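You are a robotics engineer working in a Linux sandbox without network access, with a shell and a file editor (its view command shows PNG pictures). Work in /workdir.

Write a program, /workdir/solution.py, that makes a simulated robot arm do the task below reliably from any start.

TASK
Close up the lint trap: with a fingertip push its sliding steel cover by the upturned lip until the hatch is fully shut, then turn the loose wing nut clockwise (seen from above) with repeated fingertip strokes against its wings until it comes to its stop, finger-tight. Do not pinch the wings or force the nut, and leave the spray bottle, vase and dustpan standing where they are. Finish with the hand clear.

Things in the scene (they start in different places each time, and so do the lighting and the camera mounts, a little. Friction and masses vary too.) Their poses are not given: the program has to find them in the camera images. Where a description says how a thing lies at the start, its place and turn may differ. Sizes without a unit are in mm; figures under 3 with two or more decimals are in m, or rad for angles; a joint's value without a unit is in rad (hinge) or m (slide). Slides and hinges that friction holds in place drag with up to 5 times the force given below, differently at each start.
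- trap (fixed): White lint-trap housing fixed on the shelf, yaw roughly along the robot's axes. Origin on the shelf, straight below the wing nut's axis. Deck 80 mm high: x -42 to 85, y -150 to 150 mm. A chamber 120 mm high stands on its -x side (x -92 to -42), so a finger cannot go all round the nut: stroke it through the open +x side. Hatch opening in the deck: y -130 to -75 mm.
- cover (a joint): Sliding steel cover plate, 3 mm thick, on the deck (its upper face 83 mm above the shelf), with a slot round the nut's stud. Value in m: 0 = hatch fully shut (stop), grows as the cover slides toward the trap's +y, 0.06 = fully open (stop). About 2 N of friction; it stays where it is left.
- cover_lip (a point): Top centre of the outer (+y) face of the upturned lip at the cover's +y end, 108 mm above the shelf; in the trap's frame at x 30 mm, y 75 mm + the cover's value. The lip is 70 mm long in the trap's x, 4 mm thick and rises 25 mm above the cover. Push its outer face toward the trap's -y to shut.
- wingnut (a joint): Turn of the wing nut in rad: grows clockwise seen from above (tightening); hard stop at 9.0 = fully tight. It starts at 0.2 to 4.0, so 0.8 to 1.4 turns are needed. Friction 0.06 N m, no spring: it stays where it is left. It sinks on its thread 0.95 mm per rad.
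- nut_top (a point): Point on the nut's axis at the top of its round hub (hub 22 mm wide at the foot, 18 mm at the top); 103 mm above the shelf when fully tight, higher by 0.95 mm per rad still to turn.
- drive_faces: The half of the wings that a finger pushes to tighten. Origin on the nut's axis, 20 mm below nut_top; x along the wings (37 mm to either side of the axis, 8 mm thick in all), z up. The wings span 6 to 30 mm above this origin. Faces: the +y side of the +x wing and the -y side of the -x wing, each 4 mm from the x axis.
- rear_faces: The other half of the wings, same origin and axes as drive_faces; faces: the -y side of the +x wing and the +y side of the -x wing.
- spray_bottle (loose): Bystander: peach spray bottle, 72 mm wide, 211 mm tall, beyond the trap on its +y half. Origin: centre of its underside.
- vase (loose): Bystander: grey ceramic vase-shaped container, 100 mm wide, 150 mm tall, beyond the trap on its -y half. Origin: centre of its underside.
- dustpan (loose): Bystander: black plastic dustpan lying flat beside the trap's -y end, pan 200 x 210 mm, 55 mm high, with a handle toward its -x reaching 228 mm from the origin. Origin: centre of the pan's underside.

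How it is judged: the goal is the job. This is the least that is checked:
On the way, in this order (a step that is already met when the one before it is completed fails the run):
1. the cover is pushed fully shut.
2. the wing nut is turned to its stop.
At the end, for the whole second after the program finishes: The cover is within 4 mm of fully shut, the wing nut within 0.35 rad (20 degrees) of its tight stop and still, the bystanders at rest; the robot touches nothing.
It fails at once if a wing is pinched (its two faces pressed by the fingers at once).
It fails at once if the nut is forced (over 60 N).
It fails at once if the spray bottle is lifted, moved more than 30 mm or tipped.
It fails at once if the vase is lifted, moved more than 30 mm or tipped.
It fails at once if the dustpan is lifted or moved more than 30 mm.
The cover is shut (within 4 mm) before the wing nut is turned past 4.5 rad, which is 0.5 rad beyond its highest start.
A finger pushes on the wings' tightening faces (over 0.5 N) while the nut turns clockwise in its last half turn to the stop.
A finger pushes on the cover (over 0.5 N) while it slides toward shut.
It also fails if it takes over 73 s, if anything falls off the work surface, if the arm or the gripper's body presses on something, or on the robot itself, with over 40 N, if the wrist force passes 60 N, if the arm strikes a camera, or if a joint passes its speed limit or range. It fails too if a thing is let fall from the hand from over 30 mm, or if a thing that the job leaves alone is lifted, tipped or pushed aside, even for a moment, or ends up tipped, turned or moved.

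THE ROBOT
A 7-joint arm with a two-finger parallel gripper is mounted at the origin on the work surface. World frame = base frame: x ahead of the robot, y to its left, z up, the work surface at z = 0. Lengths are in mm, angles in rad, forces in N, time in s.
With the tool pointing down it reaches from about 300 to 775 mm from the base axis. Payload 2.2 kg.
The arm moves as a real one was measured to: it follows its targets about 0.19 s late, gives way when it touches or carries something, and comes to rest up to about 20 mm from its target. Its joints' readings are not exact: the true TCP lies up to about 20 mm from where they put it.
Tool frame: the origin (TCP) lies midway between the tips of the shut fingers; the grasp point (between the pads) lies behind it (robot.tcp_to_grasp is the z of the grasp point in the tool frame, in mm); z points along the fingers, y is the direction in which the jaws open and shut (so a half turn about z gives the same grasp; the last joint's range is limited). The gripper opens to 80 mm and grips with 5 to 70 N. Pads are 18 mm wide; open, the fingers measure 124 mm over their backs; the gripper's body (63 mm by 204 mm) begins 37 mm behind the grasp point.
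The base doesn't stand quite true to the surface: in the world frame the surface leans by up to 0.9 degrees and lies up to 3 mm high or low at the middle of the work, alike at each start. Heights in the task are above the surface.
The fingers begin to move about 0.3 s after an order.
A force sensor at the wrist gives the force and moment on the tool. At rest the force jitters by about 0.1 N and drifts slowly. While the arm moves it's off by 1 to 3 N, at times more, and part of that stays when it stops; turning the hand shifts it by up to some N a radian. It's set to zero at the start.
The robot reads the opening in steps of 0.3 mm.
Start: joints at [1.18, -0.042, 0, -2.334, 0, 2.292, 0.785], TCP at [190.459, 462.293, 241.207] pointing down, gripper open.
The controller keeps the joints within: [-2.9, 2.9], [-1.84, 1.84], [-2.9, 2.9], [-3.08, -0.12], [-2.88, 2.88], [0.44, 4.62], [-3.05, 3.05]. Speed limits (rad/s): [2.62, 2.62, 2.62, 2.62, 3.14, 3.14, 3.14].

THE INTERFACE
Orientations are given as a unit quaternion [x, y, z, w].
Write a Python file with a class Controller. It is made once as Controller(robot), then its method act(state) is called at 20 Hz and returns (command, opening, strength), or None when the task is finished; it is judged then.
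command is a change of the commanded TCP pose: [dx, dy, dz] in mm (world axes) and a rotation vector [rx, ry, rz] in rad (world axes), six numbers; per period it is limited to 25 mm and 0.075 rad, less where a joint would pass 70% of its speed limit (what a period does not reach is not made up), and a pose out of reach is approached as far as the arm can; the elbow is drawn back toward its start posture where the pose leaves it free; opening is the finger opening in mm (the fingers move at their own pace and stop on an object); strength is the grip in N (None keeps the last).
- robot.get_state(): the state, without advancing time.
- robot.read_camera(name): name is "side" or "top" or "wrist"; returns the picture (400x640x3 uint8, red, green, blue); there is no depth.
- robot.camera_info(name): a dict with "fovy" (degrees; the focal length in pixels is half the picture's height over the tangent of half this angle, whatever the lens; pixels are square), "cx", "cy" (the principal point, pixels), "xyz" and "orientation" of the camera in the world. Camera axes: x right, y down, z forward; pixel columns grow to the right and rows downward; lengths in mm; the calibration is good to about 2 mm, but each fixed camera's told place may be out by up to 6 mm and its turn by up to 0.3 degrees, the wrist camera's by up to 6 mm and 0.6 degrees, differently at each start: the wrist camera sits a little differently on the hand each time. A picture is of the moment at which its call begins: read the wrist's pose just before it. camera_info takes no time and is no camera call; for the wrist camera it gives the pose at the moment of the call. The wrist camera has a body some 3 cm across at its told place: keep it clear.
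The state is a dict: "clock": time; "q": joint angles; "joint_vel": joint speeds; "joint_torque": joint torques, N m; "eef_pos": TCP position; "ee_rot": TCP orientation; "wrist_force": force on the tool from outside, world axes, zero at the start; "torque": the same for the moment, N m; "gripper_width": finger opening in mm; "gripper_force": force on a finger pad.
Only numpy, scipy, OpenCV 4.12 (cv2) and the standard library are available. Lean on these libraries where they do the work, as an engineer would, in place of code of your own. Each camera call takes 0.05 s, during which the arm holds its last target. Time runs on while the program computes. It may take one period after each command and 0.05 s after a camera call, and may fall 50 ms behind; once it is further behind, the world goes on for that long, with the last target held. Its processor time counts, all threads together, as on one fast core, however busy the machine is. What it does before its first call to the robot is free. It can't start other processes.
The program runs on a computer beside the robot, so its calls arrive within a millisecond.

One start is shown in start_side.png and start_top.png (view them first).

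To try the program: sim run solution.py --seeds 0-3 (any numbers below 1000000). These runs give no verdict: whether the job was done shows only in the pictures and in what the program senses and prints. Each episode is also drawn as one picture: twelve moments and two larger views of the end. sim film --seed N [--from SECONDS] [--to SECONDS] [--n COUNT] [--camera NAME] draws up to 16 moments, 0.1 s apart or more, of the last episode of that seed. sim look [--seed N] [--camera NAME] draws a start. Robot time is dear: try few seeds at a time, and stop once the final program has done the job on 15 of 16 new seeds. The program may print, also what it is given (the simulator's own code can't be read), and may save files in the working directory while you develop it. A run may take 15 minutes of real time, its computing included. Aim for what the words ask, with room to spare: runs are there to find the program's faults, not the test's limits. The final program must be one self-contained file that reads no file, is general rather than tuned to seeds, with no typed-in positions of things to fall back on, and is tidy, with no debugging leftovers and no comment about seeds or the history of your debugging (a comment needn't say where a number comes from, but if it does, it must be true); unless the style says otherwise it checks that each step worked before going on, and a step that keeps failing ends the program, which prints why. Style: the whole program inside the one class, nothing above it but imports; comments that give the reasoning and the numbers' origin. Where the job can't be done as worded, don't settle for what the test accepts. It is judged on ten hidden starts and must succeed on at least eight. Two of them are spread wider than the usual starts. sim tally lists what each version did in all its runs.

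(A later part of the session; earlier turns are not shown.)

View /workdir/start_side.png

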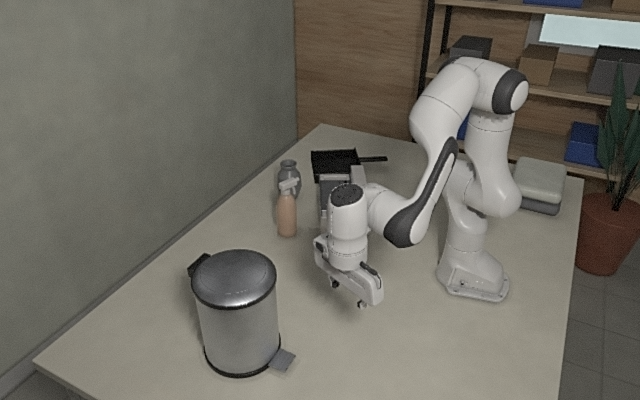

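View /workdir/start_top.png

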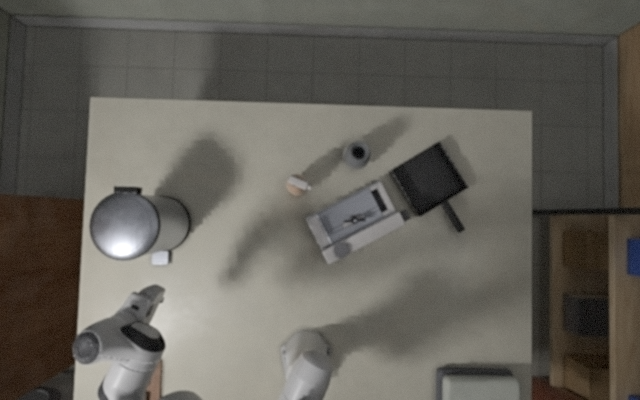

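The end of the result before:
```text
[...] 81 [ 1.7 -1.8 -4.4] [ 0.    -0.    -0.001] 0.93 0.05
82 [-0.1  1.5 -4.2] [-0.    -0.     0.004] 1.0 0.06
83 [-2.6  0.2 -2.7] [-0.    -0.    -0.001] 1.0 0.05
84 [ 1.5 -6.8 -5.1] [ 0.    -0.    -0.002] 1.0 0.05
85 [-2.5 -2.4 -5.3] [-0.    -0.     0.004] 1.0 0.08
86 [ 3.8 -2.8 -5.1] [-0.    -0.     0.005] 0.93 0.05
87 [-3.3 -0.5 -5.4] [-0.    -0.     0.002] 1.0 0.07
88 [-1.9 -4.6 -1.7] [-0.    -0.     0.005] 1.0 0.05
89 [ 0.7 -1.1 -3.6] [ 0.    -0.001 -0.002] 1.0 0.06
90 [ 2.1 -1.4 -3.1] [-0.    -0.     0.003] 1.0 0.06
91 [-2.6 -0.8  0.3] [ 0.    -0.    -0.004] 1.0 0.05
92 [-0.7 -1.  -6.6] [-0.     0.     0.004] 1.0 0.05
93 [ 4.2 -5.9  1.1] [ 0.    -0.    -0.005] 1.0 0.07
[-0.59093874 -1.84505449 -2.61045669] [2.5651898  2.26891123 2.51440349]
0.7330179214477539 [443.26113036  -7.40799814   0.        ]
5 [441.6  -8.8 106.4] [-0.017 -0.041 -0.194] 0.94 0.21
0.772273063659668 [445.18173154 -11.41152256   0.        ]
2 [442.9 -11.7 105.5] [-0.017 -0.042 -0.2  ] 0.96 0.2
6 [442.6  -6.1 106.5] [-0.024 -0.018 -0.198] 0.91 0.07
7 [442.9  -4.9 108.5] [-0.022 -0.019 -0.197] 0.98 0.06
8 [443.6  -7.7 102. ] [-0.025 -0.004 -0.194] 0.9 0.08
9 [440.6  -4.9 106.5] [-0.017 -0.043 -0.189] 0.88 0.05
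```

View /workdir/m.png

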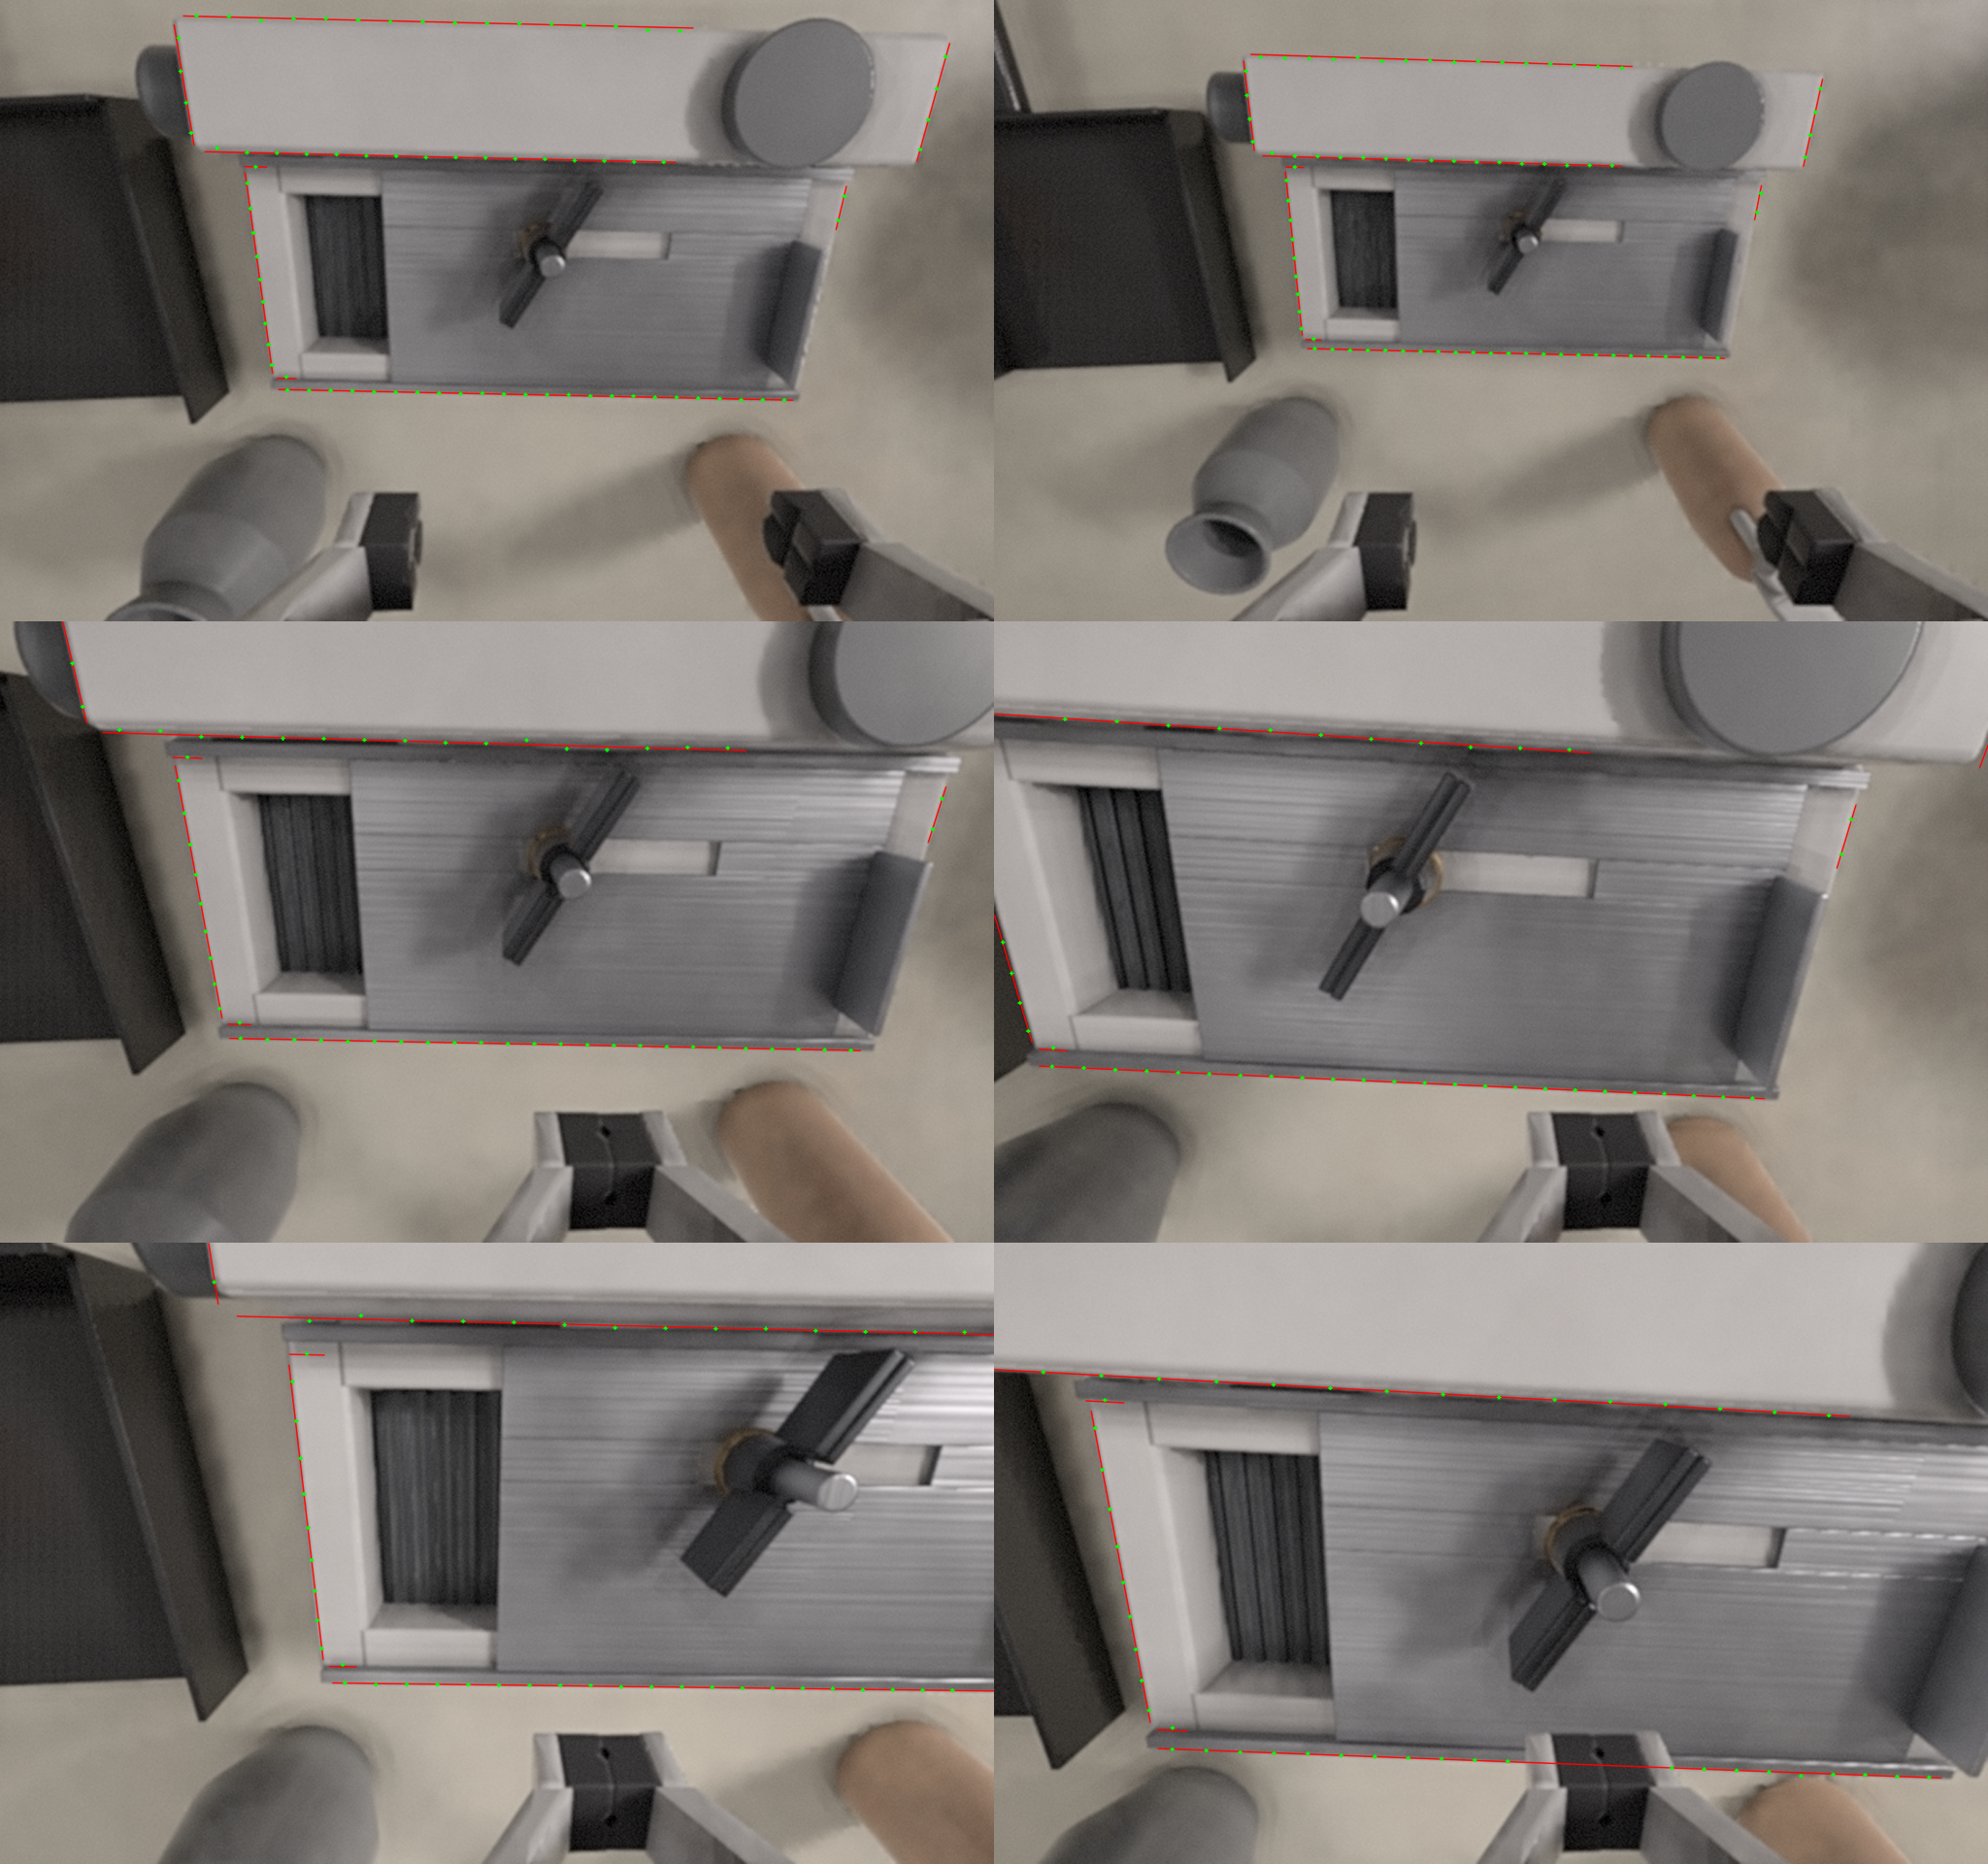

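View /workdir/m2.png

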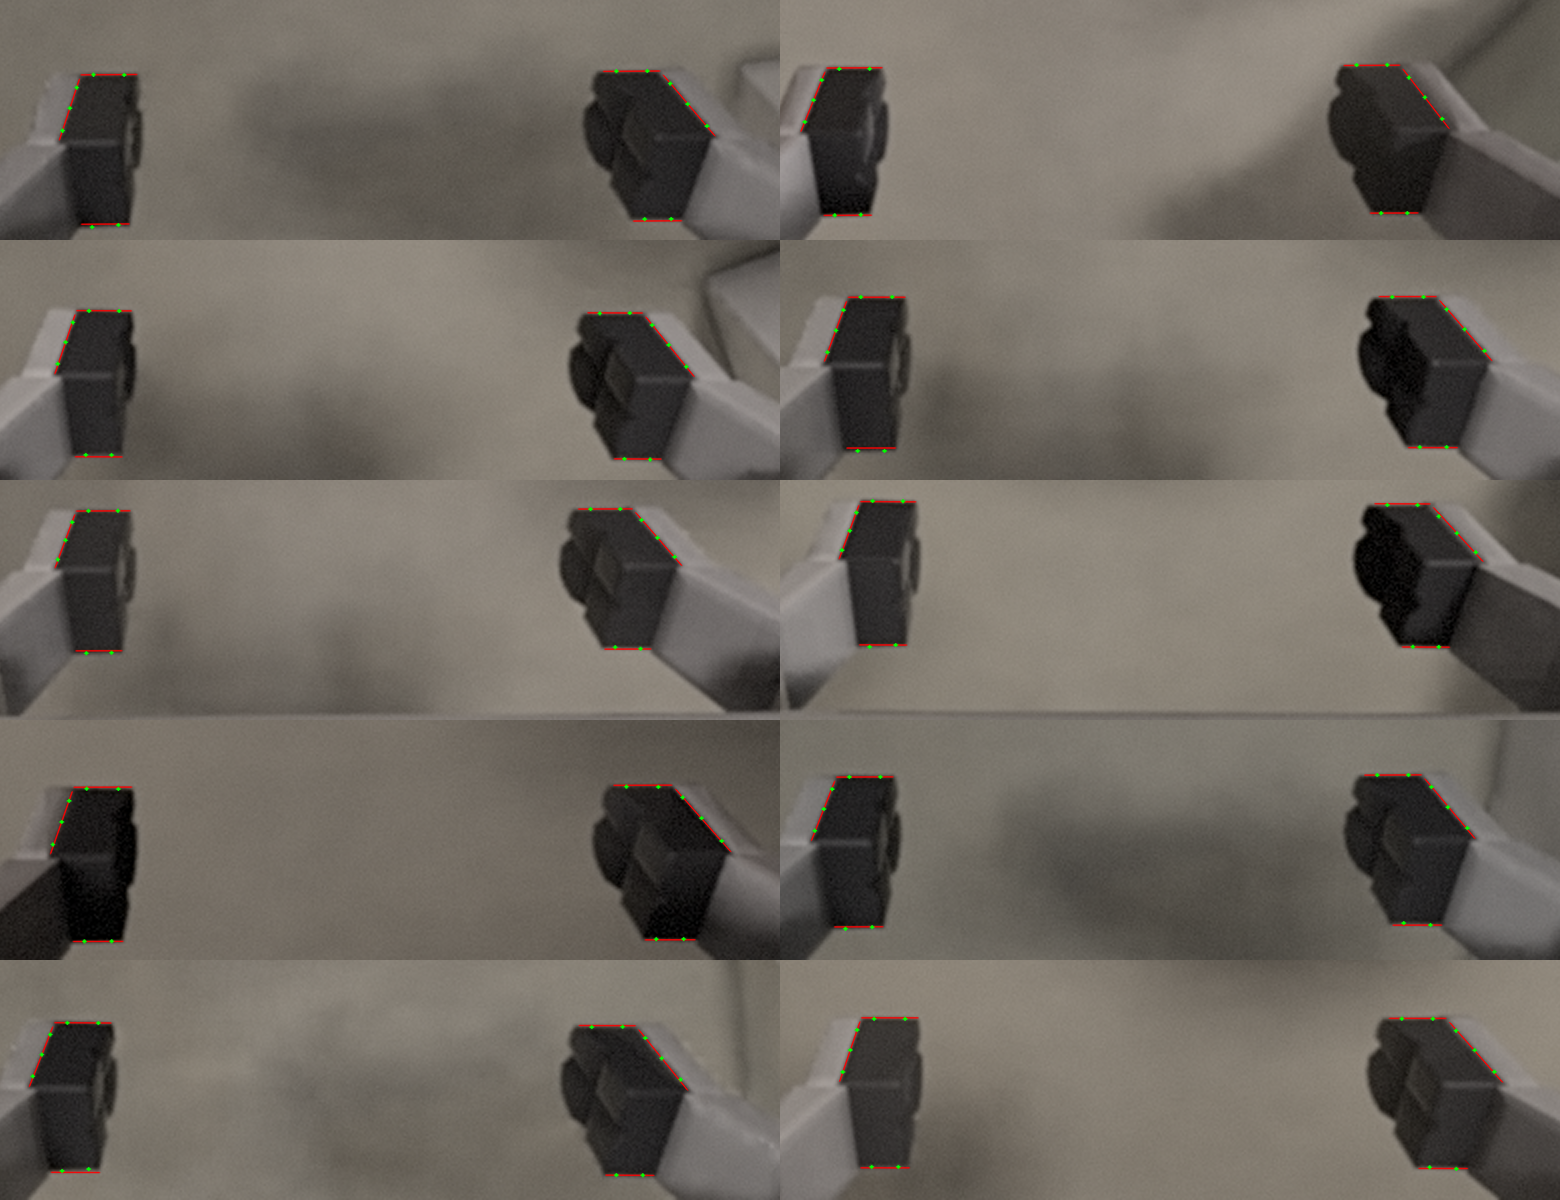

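```bash
cd /workdir; cat > solution.py <<'E'
from collections import deque

import cv2
import numpy as np
from scipy.optimize import least_squares
from scipy.spatial.transform import Rotation


class Controller:
    """Shuts the lint trap's cover, then strokes its wing nut to the stop.

    The top camera finds the trap roughly. The wrist camera sees both the finger pads and the
    trap, so it places one against the other, free of the errors in its mount and in the joint
    readings. Both pushes end on the force sensor. The hand works with its camera over the
    chamber: there it looks straight at the nut and stays away from the tall bystanders.

    Units are mm, rad, N and s. Places are in the trap's frame unless called otherwise.
    """

    class Failure(Exception):
        """A step that did not work; the text says why."""

    PERIOD = 0.05

    # From the task's description.
    LIP_SHUT = 75.0
    COVER_TRAVEL = 60.0
    WING_REACH = 37.0
    WING_HALF_THICKNESS = 4.0
    LEAST_TURN = 5.0
    OPEN = 80.0

    # Half size of the shut fingertips, across and along the jaws' travel (the second measured in
    # wrist pictures).
    TIP = np.array([9.0, 14.5])

    # Fingertip heights. The lip spans 83 to 108. At any turn the wings cover 97 to 113, and at 99
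    # the gripper's body (46 above the tips) clears the stud and the chamber's cap, measured at 131
    # and 135. Sideways moves are made above those.
    LIP_HEIGHT = 97.0
    WING_HEIGHT = 99.0
    CLEAR_HEIGHT = 145.0

    # A push has met its stop at a load well over the worst friction (10 N, 300 N mm) plus the
    # sensor's error (3 N), yet far below the 60 N that would be forcing.
    COVER_STOP = 18.0
    NUT_STOP = 480.0
    FORCE_LIMIT = 35.0

    # Edges of the trap that show in any light: start, end, a direction into the part, and whether
    # the part is lighter (1) than what lies beyond or borders on the beige shelf (0). The rails
    # (x -35, 81 and 86) are measured in wrist pictures, the rest is from the description.
    TRAP_EDGES = (
        ((-92, -146, 120), (-92, 50, 120), (1, 0, 0), 0),
        ((-42.5, -146, 120), (-42.5, 50, 120), (-1, 0, 0), 1),
        ((-89, -150, 120), (-45, -150, 120), (0, 1, 0), 1),
        ((-89, 150, 120), (-45, 150, 120), (0, -1, 0), 0),
        ((-32, -150, 80), (78, -150, 80), (0, 1, 0), 0),
        ((-32, 150, 80), (-10, 150, 80), (0, -1, 0), 0),
        ((86, -146, 84), (86, 146, 84), (-1, 0, 0), 0),
        ((-35, -148, 84), (-35, -137, 84), (1, 0, 0), 1),
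        ((81, -148, 80), (81, -137, 80), (-1, 0, 0), 1),
    )

    # The trap seen from above, in painting order: x from, x to, y from, y to, height, grey level.
    # Deck, half-open cover, hatch, nut, chamber, cap.
    TRAP_PATCHES = (
        (-42, 85, -150, 150, 80, 0.72), (-42, 85, -88, 122, 83, 0.48),
        (-23, 66, -128, -88, 80, 0.20), (-12, 12, -12, 12, 100, 0.25),
        (-92, -42, -150, 150, 120, 0.75), (-90, -45, 68, 112, 135, 0.48),
    )

    def __init__(self, robot):
        self.robot = robot
        self.state = robot.get_state()
        self.trap = None            # the trap's pose in the world as the joint readings have it
        self.mount = np.eye(4)      # the wrist camera's pose in the tool frame
        self.skew = 0.0             # the hand's yaw away from square with the trap
        self.opening = self.OPEN
        self.place = self.state["eef_pos"].copy()
        self.turn = Rotation.from_quat(self.state["ee_rot"])
        self.sent = (self.place, self.turn)
        self.recent = deque([self.sent] * 4, maxlen=4)    # four periods: the arm's lag
        self.place_trim = np.zeros(3)
        self.turn_trim = np.zeros(3)
        self.steps = self.run()

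    def act(self, state):
        self.state = state
        return next(self.steps, None)

    # ---------------------------------------------------------------- the job

    def run(self):
        try:
            self.calibrate_mount()
            yield from self.find_trap()
            yield from self.shut_cover()
            yield from self.tighten_nut()
            print("Done: the cover is shut and the nut is at its stop.")
        except self.Failure as failure:
            print(f"Stopped: {failure}.")
        if self.trap is not None:
            yield from self.lift(max(self.tip()[2], 200.0))

    def find_trap(self):
        """Find the trap from the top camera, go there and fix its pose with the wrist camera."""
        view = self.view("top")
        workspace = self.pose(Rotation.identity(), [540, 0, 0])    # the middle of the arm's reach
        score, self.trap = self.match_trap(view, workspace, 360, np.radians(np.arange(-60, 61, 4)),
                                           eye=np.array([0, 0, view["pose"][2, 3]]))
        if score < 0.5:
            raise self.Failure("the top camera does not see the trap")

        # Swing round high and close to the base before reaching out, so as to come in from the
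        # chamber's side, away from the bottle and from the clutter near the start.
        self.skew = self.skew_for([0, -40, 0])
        goal = self.apply(self.trap, self.under_camera(-63, 250))
        bend = np.r_[400 * goal[:2] / np.linalg.norm(goal[:2]), 340]
        yield from self.glide(goal, self.hand_turn(), 3.4, bend)

        for _ in range(3):
            yield from self.move(self.under_camera(-63, 250), tolerance=6)
            view = self.view("wrist")
            eye = (np.linalg.inv(self.trap) @ view["pose"])[:3, 3]
            _, rough = self.match_trap(view, self.trap, 60, np.radians(np.arange(-8, 9, 2)), eye)
            fine, support = self.fit_edges(view, rough, self.trap_pieces(), (14, 8, 4, 2.5), 0.05)
            if support > 0.6:
                self.trap = fine
                return
            self.trap = rough
        raise self.Failure("the wrist camera cannot make out the trap")

    def look(self):
        """Fix the trap's pose anew from close above the nut, and return the picture."""
        for attempt in range(3):
            yield from self.move(self.under_camera(-57, 180 + 20 * attempt), tolerance=5)
            view = self.view("wrist")
            # This close, too little of the trap shows to tell its tilt, so that is held.
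            fitted, support = self.fit_edges(view, self.trap, self.trap_pieces(),
                                             (14, 8, 4, 2.5), 0.003)
            if support > 0.6:
                self.trap = fitted
                return view
        raise self.Failure("the wrist camera has lost the trap")

    def shut_cover(self):
        """Push the lip until it stops, and check that it stopped where a shut cover's lip is."""
        for _ in range(2):
            yield from self.look()
            self.skew = self.skew_for([55, 35, 0])
            if self.skew > -0.03:
                # The inner side of an open finger does the pushing, which keeps the gripper's body
                # from reaching far past the trap. At x 56 the idle finger passes outside the wings.
                self.opening, x, face = self.OPEN, 56.0, self.OPEN / 2
            else:
                # On a skewed hand the idle finger would meet the wings: push with shut fingers.
                self.opening, x = 0.0, 25.0
                face = -self.TIP @ np.abs([np.sin(self.skew), np.cos(self.skew)])
            ys = np.arange(self.LIP_SHUT + self.COVER_TRAVEL + 12, self.LIP_SHUT - 10, -0.5) - face
            path = np.c_[np.full_like(ys, x), ys, np.full_like(ys, self.LIP_HEIGHT)]
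            stopped = yield from self.stroke(path, lambda force, _: force[1] / self.COVER_STOP)
            gap = self.contact[1] + face - self.LIP_SHUT
            if stopped and abs(gap) < 6:
                return
        raise self.Failure("the cover does not come to its stop")

    def tighten_nut(self):
        """Stroke the wings until the nut stops, checking every stroke with the camera."""
        self.opening = 0.0
        self.skew = self.skew_for([0, -40, 0])
        wing = self.wing_angle((yield from self.look()))
        turned, misses = 0.0, 0
        # The longest job is 8.8 rad: a short first stroke and three half turns.
        while misses < 3 and turned < 11:
            if self.state["clock"] > 66:
                raise self.Failure("there is no time for another stroke")
            stopped = yield from self.stroke(self.wing_path(wing),
                                             lambda _, torque: torque / self.NUT_STOP)
            felt = self.wing_touching(self.contact[:2])
            before, wing = wing, self.wing_angle((yield from self.look()))
            # The wings look alike every half turn, so the finger's place tells how many were made.
            mismatch = (wing - felt + np.pi / 2) % np.pi - np.pi / 2
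            on_wing = abs(mismatch) < 0.4
            gain = before - (felt + mismatch) if on_wing else (before - wing + 0.2) % np.pi - 0.2
            turned += gain
            if stopped and on_wing and turned > self.LEAST_TURN - 0.4:
                return
            misses += gain < 0.2
        raise self.Failure(f"the nut has turned {turned:.1f} rad without coming to its stop")

    # ---------------------------------------------------------------- stroke geometry

    def skew_for(self, place):
        """The least yaw off square that keeps the last joint 0.1 inside its range at a place."""
        x, y, _ = self.apply(self.trap, place)
        yaw = np.arctan2(self.trap[1, 0], self.trap[0, 0]) + np.pi
        last_joint = np.pi / 4 + np.arctan2(y, x) - yaw    # pi/4 when the hand faces outward
        return min(0.0, last_joint + 2.95)

    def hand_turn(self):
        return (Rotation.from_matrix(self.trap[:3, :3])
                * Rotation.from_euler("xz", [np.pi, np.pi + self.skew]))

    def under_camera(self, x, height):
        """The fingertip place that puts the wrist camera over (x, 0). With x beyond the chamber's
        wall (-42) the wall is hidden, and its top edge cannot be taken for its foot."""
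        offset = self.trap[:3, :3].T @ self.hand_turn().apply(self.mount[:3, 3])
        return np.array([x - offset[0], -offset[1], height])

    def skewed(self, points):
        cos, sin = np.cos(self.skew), np.sin(self.skew)
        return points @ np.array([[cos, sin], [-sin, cos]])

    def wing_touching(self, centre, gap=0.0):
        """Angle of a wing whose tightening face is `gap` ahead of the fingertips at `centre`."""
        corners = self.TIP * [[1, 1], [1, -1], [-1, -1], [-1, 1]]
        outline = np.linspace(corners, np.roll(corners, 1, axis=0), 30).reshape(-1, 2)
        outline = centre + self.skewed(outline)
        radii = np.linalg.norm(outline, axis=1)
        lead = np.arcsin(np.minimum((self.WING_HALF_THICKNESS + gap) / radii, 1))
        angles = np.arctan2(outline[:, 1], outline[:, 0]) - lead
        return angles[radii <= max(self.WING_REACH + gap, radii.min())].min()

    def wing_path(self, wing):
        """Clockwise path round the open side, from 9 mm behind a wing until that wing is at -125
        degrees, where it leaves room to get behind the other one.

        The fingertips' nearest point stays 22 mm from the axis: 11 off the hub and 15 inside the
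        wings' ends. For a rectangular tip that path is a rectangle with rounded corners.
        """
        angles = np.radians(np.arange(169.5, -170, -1))
        rays = np.c_[np.cos(angles), np.sin(angles)]
        ring = self.skewed(22 * rays + self.TIP * np.sign(rays))
        along = np.r_[0, np.cumsum(np.linalg.norm(np.diff(ring, axis=0), axis=1))]
        ring = np.column_stack([np.interp(np.arange(0, along[-1], 0.5), along, c) for c in ring.T])
        ring = ring[ring[:, 0] > -22]    # stay off the chamber
        behind = np.array([self.wing_touching(point, gap=9) for point in ring])
        touching = np.array([self.wing_touching(point) for point in ring])
        ring = ring[np.argmax(behind < wing):np.argmin(np.abs(touching + np.radians(125))) + 1]
        return np.c_[ring, np.full(len(ring), self.WING_HEIGHT)]

    # ---------------------------------------------------------------- motion

    def tip(self):
        return self.apply(np.linalg.inv(self.trap), self.state["eef_pos"])

    def command(self, place, turn, free=None):
        """One period's command toward a world pose.

        Joint friction leaves the arm several mm off its target, so a PI loop trims the target,
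        comparing the arm with where it was sent one lag ago. Along the direction `free` nothing is
        trimmed: the arm stays a plain spring there and a push builds its force slowly.
        """
        due_place, due_turn = self.recent[0]
        self.place, self.turn = place, turn
        self.recent.append((place, turn))
        error = due_place - self.state["eef_pos"] if free is None else free[0]
        self.place_trim = np.clip(self.place_trim + 3.0 * self.PERIOD * error, -30, 30)
        twist = (due_turn * Rotation.from_quat(self.state["ee_rot"]).inv()).as_rotvec()
        self.turn_trim = np.clip(self.turn_trim + 1.5 * self.PERIOD * twist, -0.08, 0.08)

        shift = place + self.place_trim + 0.6 * error - self.sent[0]
        spin = (Rotation.from_rotvec(self.turn_trim) * turn * self.sent[1].inv()).as_rotvec()
        shift *= 24 / max(np.linalg.norm(shift), 24)
        spin *= 0.07 / max(np.linalg.norm(spin), 0.07)
        self.sent = (self.sent[0] + shift, Rotation.from_rotvec(spin) * self.sent[1])
        return np.r_[shift, spin], self.opening, 40.0

    def glide(self, goal, turn, duration, bend=None, blocked=lambda: False):
        """Ease to a world pose, straight or drawn toward `bend`. False if blocked on the way."""
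        start, start_turn = self.place, self.turn
        bend = (start + goal) / 2 if bend is None else bend
        spin = (turn * start_turn.inv()).as_rotvec()
        for time in np.linspace(0, 1, int(duration / self.PERIOD) + 2)[1:]:
            if blocked():
                return False
            u = time * time * (3 - 2 * time)
            yield self.command((1 - u) ** 2 * start + 2 * u * (1 - u) * bend + u * u * goal,
                               Rotation.from_rotvec(u * spin) * start_turn)
        return True

    def move(self, place, speed=130.0, tolerance=2.5, blocked=lambda: False):
        """Take the fingertips to a place and wait for them. False if they do not get there."""
        goal, turn = self.apply(self.trap, place), self.hand_turn()
        duration = 0.25 + max(np.linalg.norm(goal - self.place) / speed,
                              (turn * self.turn.inv()).magnitude() / 0.6)
        if not (yield from self.glide(goal, turn, duration, blocked=blocked)):
            return False
        for _ in range(30):
            if blocked():
                return False
            miss = np.linalg.norm(goal - self.state["eef_pos"])
            fingers_there = abs(self.state["gripper_width"] - self.opening) < 3
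            if miss < tolerance and fingers_there and np.abs(self.state["joint_vel"]).max() < 0.05:
                return True
            yield self.command(goal, turn)
        return miss < 2 * tolerance and fingers_there

    def lift(self, height):
        place = self.apply(np.linalg.inv(self.trap), self.place)
        goal = self.apply(self.trap, [*place[:2], height])
        yield from self.glide(goal, self.turn, 0.25 + abs(height - place[2]) / 130)
        for _ in range(20):
            if self.tip()[2] > height - 10:
                return
            yield self.command(goal, self.turn)

    def stroke(self, path, load):
        """Come down at a path's start, push along it, let go and lift. True if it met a stop."""
        stopped = False
        self.contact = path[0]
        if (yield from self.move([*path[0, :2], self.CLEAR_HEIGHT])):
            rest = self.state["wrist_force"].copy()
            landed = lambda: np.linalg.norm(self.state["wrist_force"] - rest) > 8
            if (yield from self.move(path[0], speed=60, tolerance=3, blocked=landed)):
                stopped = yield from self.push(path, load)
        yield from self.lift(self.CLEAR_HEIGHT)
        return stopped

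    def push(self, path, load):
        """Push along a path (points 0.5 mm apart) to its end, or until `load` holds at 1.

        `load` maps the force on the fingers and its moment about the nut's axis to a share of the
        stopping load. The target leads the fingers along the path's tangent, so the arm's give
        turns into force along the path instead of cutting the corners.
        """
        axes = self.trap[:3, :3]
        points = self.apply(self.trap, path)
        tangents = np.gradient(points, axis=0)
        tangents /= np.linalg.norm(tangents, axis=1, keepdims=True)
        rest_force, rest_moment = self.state["wrist_force"].copy(), self.state["torque"].copy()
        last, sent, held = len(path) - 1, 0.0, 0
        for _ in range(200):
            here = self.state["eef_pos"]
            index = np.argmin(np.linalg.norm(points - here, axis=1))
            force = axes.T @ (self.state["wrist_force"] - rest_force)
            moment = 1000 * axes.T @ (self.state["torque"] - rest_moment)
            self.contact = self.tip()
            share = load(force, (moment + np.cross(self.contact, force))[2])
            held = held + 1 if share > 1 else 0
            if held >= 4 or index >= last - 1 or np.linalg.norm(force) > self.FORCE_LIMIT:
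                break
            if share < 1:    # 38 mm/s, slowing as the load nears the stopping one
                sent += 38 * self.PERIOD * np.clip(2 * (1 - share), 0.3, 1)
            ahead = tangents[min(index + 8, last)]
            error = points[index] - here
            error -= (error @ tangents[index]) * tangents[index]
            yield self.command(points[index] + (sent - 0.5 * index) * ahead, self.turn, (error,))

        # Back off first, so that the fingers do not drag on the part as they rise.
        self.place = points[index]
        self.recent.extend([(self.place, self.turn)] * 4)
        yield from self.glide(points[max(index - 14, 0)], self.turn, 0.35)
        return share > 1

    # ---------------------------------------------------------------- vision

    @staticmethod
    def pose(rotation, position):
        matrix = np.eye(4)
        matrix[:3, :3] = rotation.as_matrix()
        matrix[:3, 3] = position
        return matrix

    @staticmethod
    def apply(pose, points):
        return np.asarray(points, float) @ pose[:3, :3].T + pose[:3, 3]

    def view(self, name, calibrated=True):
        """A picture as grey and yellow layers (the shelf is beige, the trap is not), with the
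        camera's lens and pose and the hand's pose."""
        state, info = self.robot.get_state(), self.robot.camera_info(name)
        rgb = cv2.GaussianBlur(self.robot.read_camera(name).astype(np.float32), (0, 0), 0.8)
        focal = rgb.shape[0] / 2 / np.tan(np.radians(info["fovy"]) / 2)
        hand = self.pose(Rotation.from_quat(state["ee_rot"]), state["eef_pos"])
        told = self.pose(Rotation.from_quat(info["orientation"]), info["xyz"])
        return {"grey": rgb.mean(axis=2), "yellow": rgb[..., :2].mean(axis=2) - rgb[..., 2],
                "lens": np.array([[focal, 0, info["cx"]], [0, focal, info["cy"]], [0, 0, 1]]),
                "hand": hand, "pose": hand @ self.mount if name == "wrist" and calibrated else told}

    def project(self, view, frame, points):
        seen = self.apply(np.linalg.inv(view["pose"]) @ frame, points) @ view["lens"].T
        return seen[..., :2] / seen[..., 2:]

    @staticmethod
    def sample(layer, pixels):
        """The layer's values at pixels; NaN outside the picture."""
        flat = pixels.reshape(len(pixels), -1, 2).astype(np.float32)
        values = cv2.remap(layer, flat, None, cv2.INTER_LINEAR, borderValue=np.nan)
        return values.reshape(pixels.shape[:-1])

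    def calibrate_mount(self):
        """Find where the wrist camera really sits, from the black pads of the open fingers."""
        edges = []
        for side in (1, -1):    # a pad shows as 16.2 x 9.7 x 15.6 mm about the grasp point
            inner = side * self.state["gripper_width"] / 2
            outer = inner + side * 9.7
            edges += [((8.1, inner, -1), (8.1, outer, -1), (0, 0, -1), -1),
                      ((-8.1, inner, -16.6), (-8.1, outer - 2 * side, -16.6), (1, 0, 0), -1),
                      ((8.1, outer, -2), (8.1, outer, -15), (0, -side, 0), -1)]
        pieces = self.cut(edges, 4)
        middles, inward = pieces[0].mean(axis=1), pieces[1]
        shifts = np.mgrid[-9:10, -9:10, -9:10].reshape(3, -1).T[:, None]
        for _ in range(3):
            view = self.view("wrist", calibrated=False)
            level = np.log(view["grey"] + 10)
            outside, inside = (
                self.sample(level, self.project(view, view["hand"], middles + shifts + step * inward))
                for step in (-0.6, 0.6))
            best = np.nansum(np.minimum(outside - inside, 0.6), axis=1).argmax()
            rough = view["hand"] @ self.pose(Rotation.identity(), shifts[best, 0])
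            # Two pads on one line cannot tell the turn about that line or about x.
            hand, support = self.fit_edges(view, rough, pieces, (3, 2), np.array([1e-4, 1e-4, 0.01]))
            if support > 0.7:
                self.mount = np.linalg.inv(hand) @ view["pose"]
                return
        raise self.Failure("the wrist camera does not see the finger pads")

    def match_trap(self, view, frame, reach, yaws, eye):
        """Correlate a drawing of the trap, as seen from `eye`, with the picture laid flat at the
        cover's height. Tries shifts within `reach` and `yaws` about `frame`; gives (score, pose)."""
        step, height = 3.0, 83.0
        low, size = np.array([-120.0, -204.0]), np.array([75, 136])
        drawing = np.full((size[1], size[0], 2), (0.62, 1.0), np.float32)
        for x0, x1, y0, y1, z, grey in self.TRAP_PATCHES:
            parallax = (eye[2] - height) / (eye[2] - z)
            corners = eye[:2] + (np.array([[x0, y0], [x1, y1]]) - eye[:2]) * parallax
            first, last = np.maximum(np.round((corners - low) / step).astype(int), 0)
            drawing[first[1]:last[1] + 1, first[0]:last[0] + 1] = grey, 0
        drawings = cv2.split(cv2.GaussianBlur(drawing, (0, 0), 1))
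        layers = [cv2.GaussianBlur(layer, (0, 0), 0.6)
                  for layer in (view["grey"], view["yellow"] / (view["grey"] + 33))]

        margin = int(reach / step)
        span = size + 2 * margin
        grid = np.array([[0, 0], [span[0], 0], span, [0, span[1]]], np.float32)
        corners = np.c_[low + (grid - margin) * step, np.full(4, height)]
        matches = []
        for yaw in yaws:
            turned = frame @ self.pose(Rotation.from_euler("z", yaw), [0, 0, 0])
            pixels = self.project(view, turned, corners).astype(np.float32)
            warp = cv2.getPerspectiveTransform(pixels, grid)
            score = 0
            for layer, drawn in zip(layers, drawings):
                flat = cv2.warpPerspective(layer, warp, tuple(span), borderMode=cv2.BORDER_REPLICATE)
                score = score + cv2.matchTemplate(flat, drawn, cv2.TM_CCOEFF_NORMED) / 2
            _, peak, _, where = cv2.minMaxLoc(score)
            shift = (np.array(where) - margin) * step
            matches.append((peak, turned @ self.pose(Rotation.identity(), [*shift, 0])))
        return max(matches, key=lambda match: match[0])

    @staticmethod
    def cut(edges, length):
        """Cut edges into pieces of about `length`: six points, inward direction and shade each."""
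        points, inward, shades = [], [], []
        for start, end, into, shade in edges:
            count = max(1, round(np.linalg.norm(np.subtract(end, start)) / length))
            points += list(np.linspace(start, end, 6 * count).reshape(count, 6, 3))
            inward += [into] * count
            shades += [shade] * count
        return np.array(points), np.array(inward, float), np.array(shades)

    def trap_pieces(self):
        """The trap's edges and the rim of the stud's bright top (10 mm wide, measured)."""
        angles = np.linspace(0, 2 * np.pi, 11)
        rim = np.c_[5.1 * np.cos(angles), 5.1 * np.sin(angles), np.full(11, 131)]
        stud = tuple((a, b, -(a + b) * [0.1, 0.1, 0], 1) for a, b in zip(rim, rim[1:]))
        return self.cut(self.TRAP_EDGES + stud, 12)

    def find_edges(self, view, frame, pieces, reach):
        """Look across each piece, within `reach` pixels, for the best step of its kind.
        Gives the pixels found, the pieces' normals and a weight from 0 to 1 for each."""
        points, inward, shades = pieces
        pixels = self.project(view, frame, points)
        along = pixels[:, -1] - pixels[:, 0]
        normals = along[:, ::-1] * [1, -1] / np.linalg.norm(along, axis=1, keepdims=True)
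        inside = self.project(view, frame, points[:, 0] + inward) - pixels[:, 0]
        normals *= np.sign(np.sum(normals * inside, axis=1, keepdims=True))
        offsets = np.arange(-reach, reach + 0.1, 0.25)
        across = normals[:, None, None]
        probes = pixels[:, None] + offsets[:, None, None] * across
        grey, yellow = (
            np.mean(self.sample(view[layer], probes + half * across)
                    - self.sample(view[layer], probes - half * across), axis=2)
            for layer, half in (("grey", 1.0), ("yellow", 1.5)))
        outline = 0.5 * np.minimum(np.abs(grey), 30) - 1.5 * yellow
        strength = np.nan_to_num(np.where(shades[:, None] == 0, outline, shades[:, None] * grey))
        found = pixels.mean(axis=1) + offsets[strength.argmax(axis=1), None] * normals
        return found, normals, np.clip(strength.max(axis=1) / 10, 0, 1)

    def fit_edges(self, view, frame, pieces, reaches, turn_sigma):
        """Move `frame` until its edges lie on the picture's, searching ever more narrowly.
        Gives the pose and the share of the pieces in view that agree with it."""
        middles = pieces[0].mean(axis=1)
        pivot = middles.mean(axis=0)

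        def moved(x):    # a shift in mm and a turn in hundredths of a rad
            turn = Rotation.from_rotvec(x[3:] / 100)
            return frame @ self.pose(turn, x[:3] + pivot - turn.apply(pivot))

        def misses(x):
            return np.sum((self.project(view, moved(x), middles) - found) * normals, axis=1)

        def residuals(x):    # Cauchy loss on the edges alone, not on the pull toward `frame`
            miss, soft = misses(x), reach / 4
            robust = np.sign(miss) * soft * np.sqrt(np.log1p((miss / soft) ** 2))
            return np.r_[weights * robust, x[:3] / 30, x[3:] / 100 / turn_sigma]

        x = np.zeros(6)
        for reach in reaches:
            found, normals, weights = self.find_edges(view, moved(x), pieces, reach)
            x = least_squares(residuals, x, method="lm", max_nfev=70, xtol=1e-4, ftol=1e-4).x
        in_view = np.isfinite(self.sample(view["grey"], found[:, None]))[:, 0]
        agreeing = in_view & (weights > 0.4) & (np.abs(misses(x)) < 1.5)
        return moved(x), agreeing.sum() / max(in_view.sum(), len(found) / 2)

    def wing_angle(self, view):
        """The angle, from -100 to 80 degrees, of the wing to stroke next: the turn at which points
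        inside the black wings fall on the darkest pixels."""
        radial = np.r_[-35:-13:2, 15:37:2]
        body = np.stack(np.meshgrid(radial, [-3.5, 0, 3.5], [102, 107, 112]), axis=-1).reshape(-1, 3)
        angles = np.radians(np.arange(-100, 80))
        points = np.einsum("aij,pj->api", Rotation.from_euler("z", angles[:, None]).as_matrix(), body)
        shade = np.nanmean(self.sample(view["grey"], self.project(view, self.trap, points)), axis=1)
        if not shade.min() < 0.8 * np.median(shade):
            raise self.Failure("the wings do not show in the wrist picture")
        return angles[shade.argmin()]
E
cat > devtail.py <<'E'

import pickle as _p, time as _t
_B=Controller
class _Rob:
    def __init__(s,r): s.r=r; s.pics=[]
    def __getattr__(s,n): return getattr(s.r,n)
    def read_camera(s,n):
        st=s.r.get_state(); i=s.r.camera_info(n); im=s.r.read_camera(n); s.pics.append([n,st,i,im]); return im
class Controller(_B):
    def __init__(s,r):
        s.log=[]; s.fits=[]; s.ev=[]; s.ph=''
        super().__init__(_Rob(r))
    def act(s,st):
        try: o=super().act(st)
        except Exception:
            import traceback; print(traceback.format_exc()); o=None
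        s.log.append((st,None if s.trap is None else s.trap.copy(),s.place,s.sent[0],s.ph))
        if o is None: _p.dump(dict(log=s.log,pics=s.robot.pics,fits=s.fits,mount=s.mount,ev=s.ev),open(f'd/r_{int(_t.time()*1000)}.pk','wb'))
        return o
    def fit_edges(s,v,f,p,r,t):
        F,q=super().fit_edges(v,f,p,r,t)
        s.fits.append((len(s.robot.pics)-1,f,F,q,v['pose']))
        if len(r)>2: print(f"{s.state['clock']:.1f} fit q={q:.2f}",s.apply(F,[0,0,100]).round(1),Rotation.from_matrix(F[:3,:3]).as_euler('xyz').round(3))
        return F,q
    def match_trap(s,*a,**k):
        o=super().match_trap(*a,**k); print('match',round(o[0],2),o[1][:2,3].round(),end=' '); return o
    def wing_angle(s,v):
        a=super().wing_angle(v); s.ev.append((len(s.robot.pics)-1,a)); print('    wing',round(np.degrees(a))); return a
    def push(s,path,load):
        L=[]; s.ph='push'
        def l2(f,t):
            L.append((*f,t,*s.contact,np.linalg.norm((path-s.contact)[:,:2],axis=1).min())); return load(f,t)
        t0=s.state['clock']
        o=yield from super().push(path,l2); s.ph=''; L=np.array(L)
        print(f"{t0:.1f}-{s.state['clock']:.1f} push stop={o} end={s.contact.round(1)} felt={np.degrees(s.wing_touching(s.contact[:2])):.0f} Fmax={np.linalg.norm(L[:,:3],axis=1).max():.1f} Fy med={np.median(L[:,1]):.1f} T med/max={np.median(L[:,3]):.0f}/{L[:,3].max():.0f} z={L[:,6].min():.0f}-{L[:,6].max():.0f} off={L[:,7].max():.1f} skew={s.skew:.2f} q7={s.state['q'][6]:.2f}")
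        return o
    def move(s,p,**k):
        o=yield from super().move(p,**k)
        if not o: print('MOVE FAILED',s.state['clock'],np.round(p),s.tip().round(1),s.state['wrist_force'].round(1),s.state['gripper_width'])
        return o
E
cat solution.py devtail.py > dev.py; sim run dev.py --seeds 0
```

```text
seed 0: ran (42.63 s, 0.12 s of it while the program computed)
  peaks (forces smoothed over 0.04 s; joint_speed as a share of its limit): {'wrist_N': 21.4, 'joint_speed': 0.4}
  printed:
    match 0.85 [431.   5.] match 0.74 [440.  -6.] 5.5 fit q=0.95 [438.2  -8.4 104.7] [-0.009 -0.044 -0.203]
    7.7 fit q=0.97 [437.4  -5.2 104.8] [-0.009 -0.043 -0.2  ]
    11.1-14.8 push stop=True end=[56.4 37.  96.6] felt=21 Fmax=21.3 Fy med=8.7 T med/max=83/545 z=94-97 off=3.6 skew=0.00 q7=-2.10
    17.0 fit q=0.98 [437.4  -5.7 105.1] [-0.009 -0.043 -0.199]
        wing -27
    20.0-22.7 push stop=False end=[ -2.  -36.2 100. ] felt=-126 Fmax=3.6 Fy med=1.4 T med/max=57/102 z=96-100 off=3.5 skew=0.00 q7=-2.23
    24.6 fit q=0.97 [437.5  -5.6 105.2] [-0.01  -0.044 -0.199]
        wing 52
    27.4-31.4 push stop=False end=[ -1.2 -35.6 100.8] felt=-126 Fmax=4.7 Fy med=0.7 T med/max=60/119 z=96-101 off=4.6 skew=0.00 q7=-2.22
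    33.3 fit q=0.97 [437.5  -5.6 105.2] [-0.01  -0.044 -0.199]
        wing 55
    36.1-38.9 push stop=True end=[20.3 34.1 98.4] felt=27 Fmax=18.6 Fy med=4.3 T med/max=221/490 z=98-100 off=2.0 skew=0.00 q7=-2.07
    40.7 fit q=0.95 [437.6  -5.5 105.1] [-0.01  -0.044 -0.199]
        wing 24
    Done: the cover is shut and the nut is at its stop.
seed 0 drawn, picture: /workdir/pics/film_4_0.png
1 run
```

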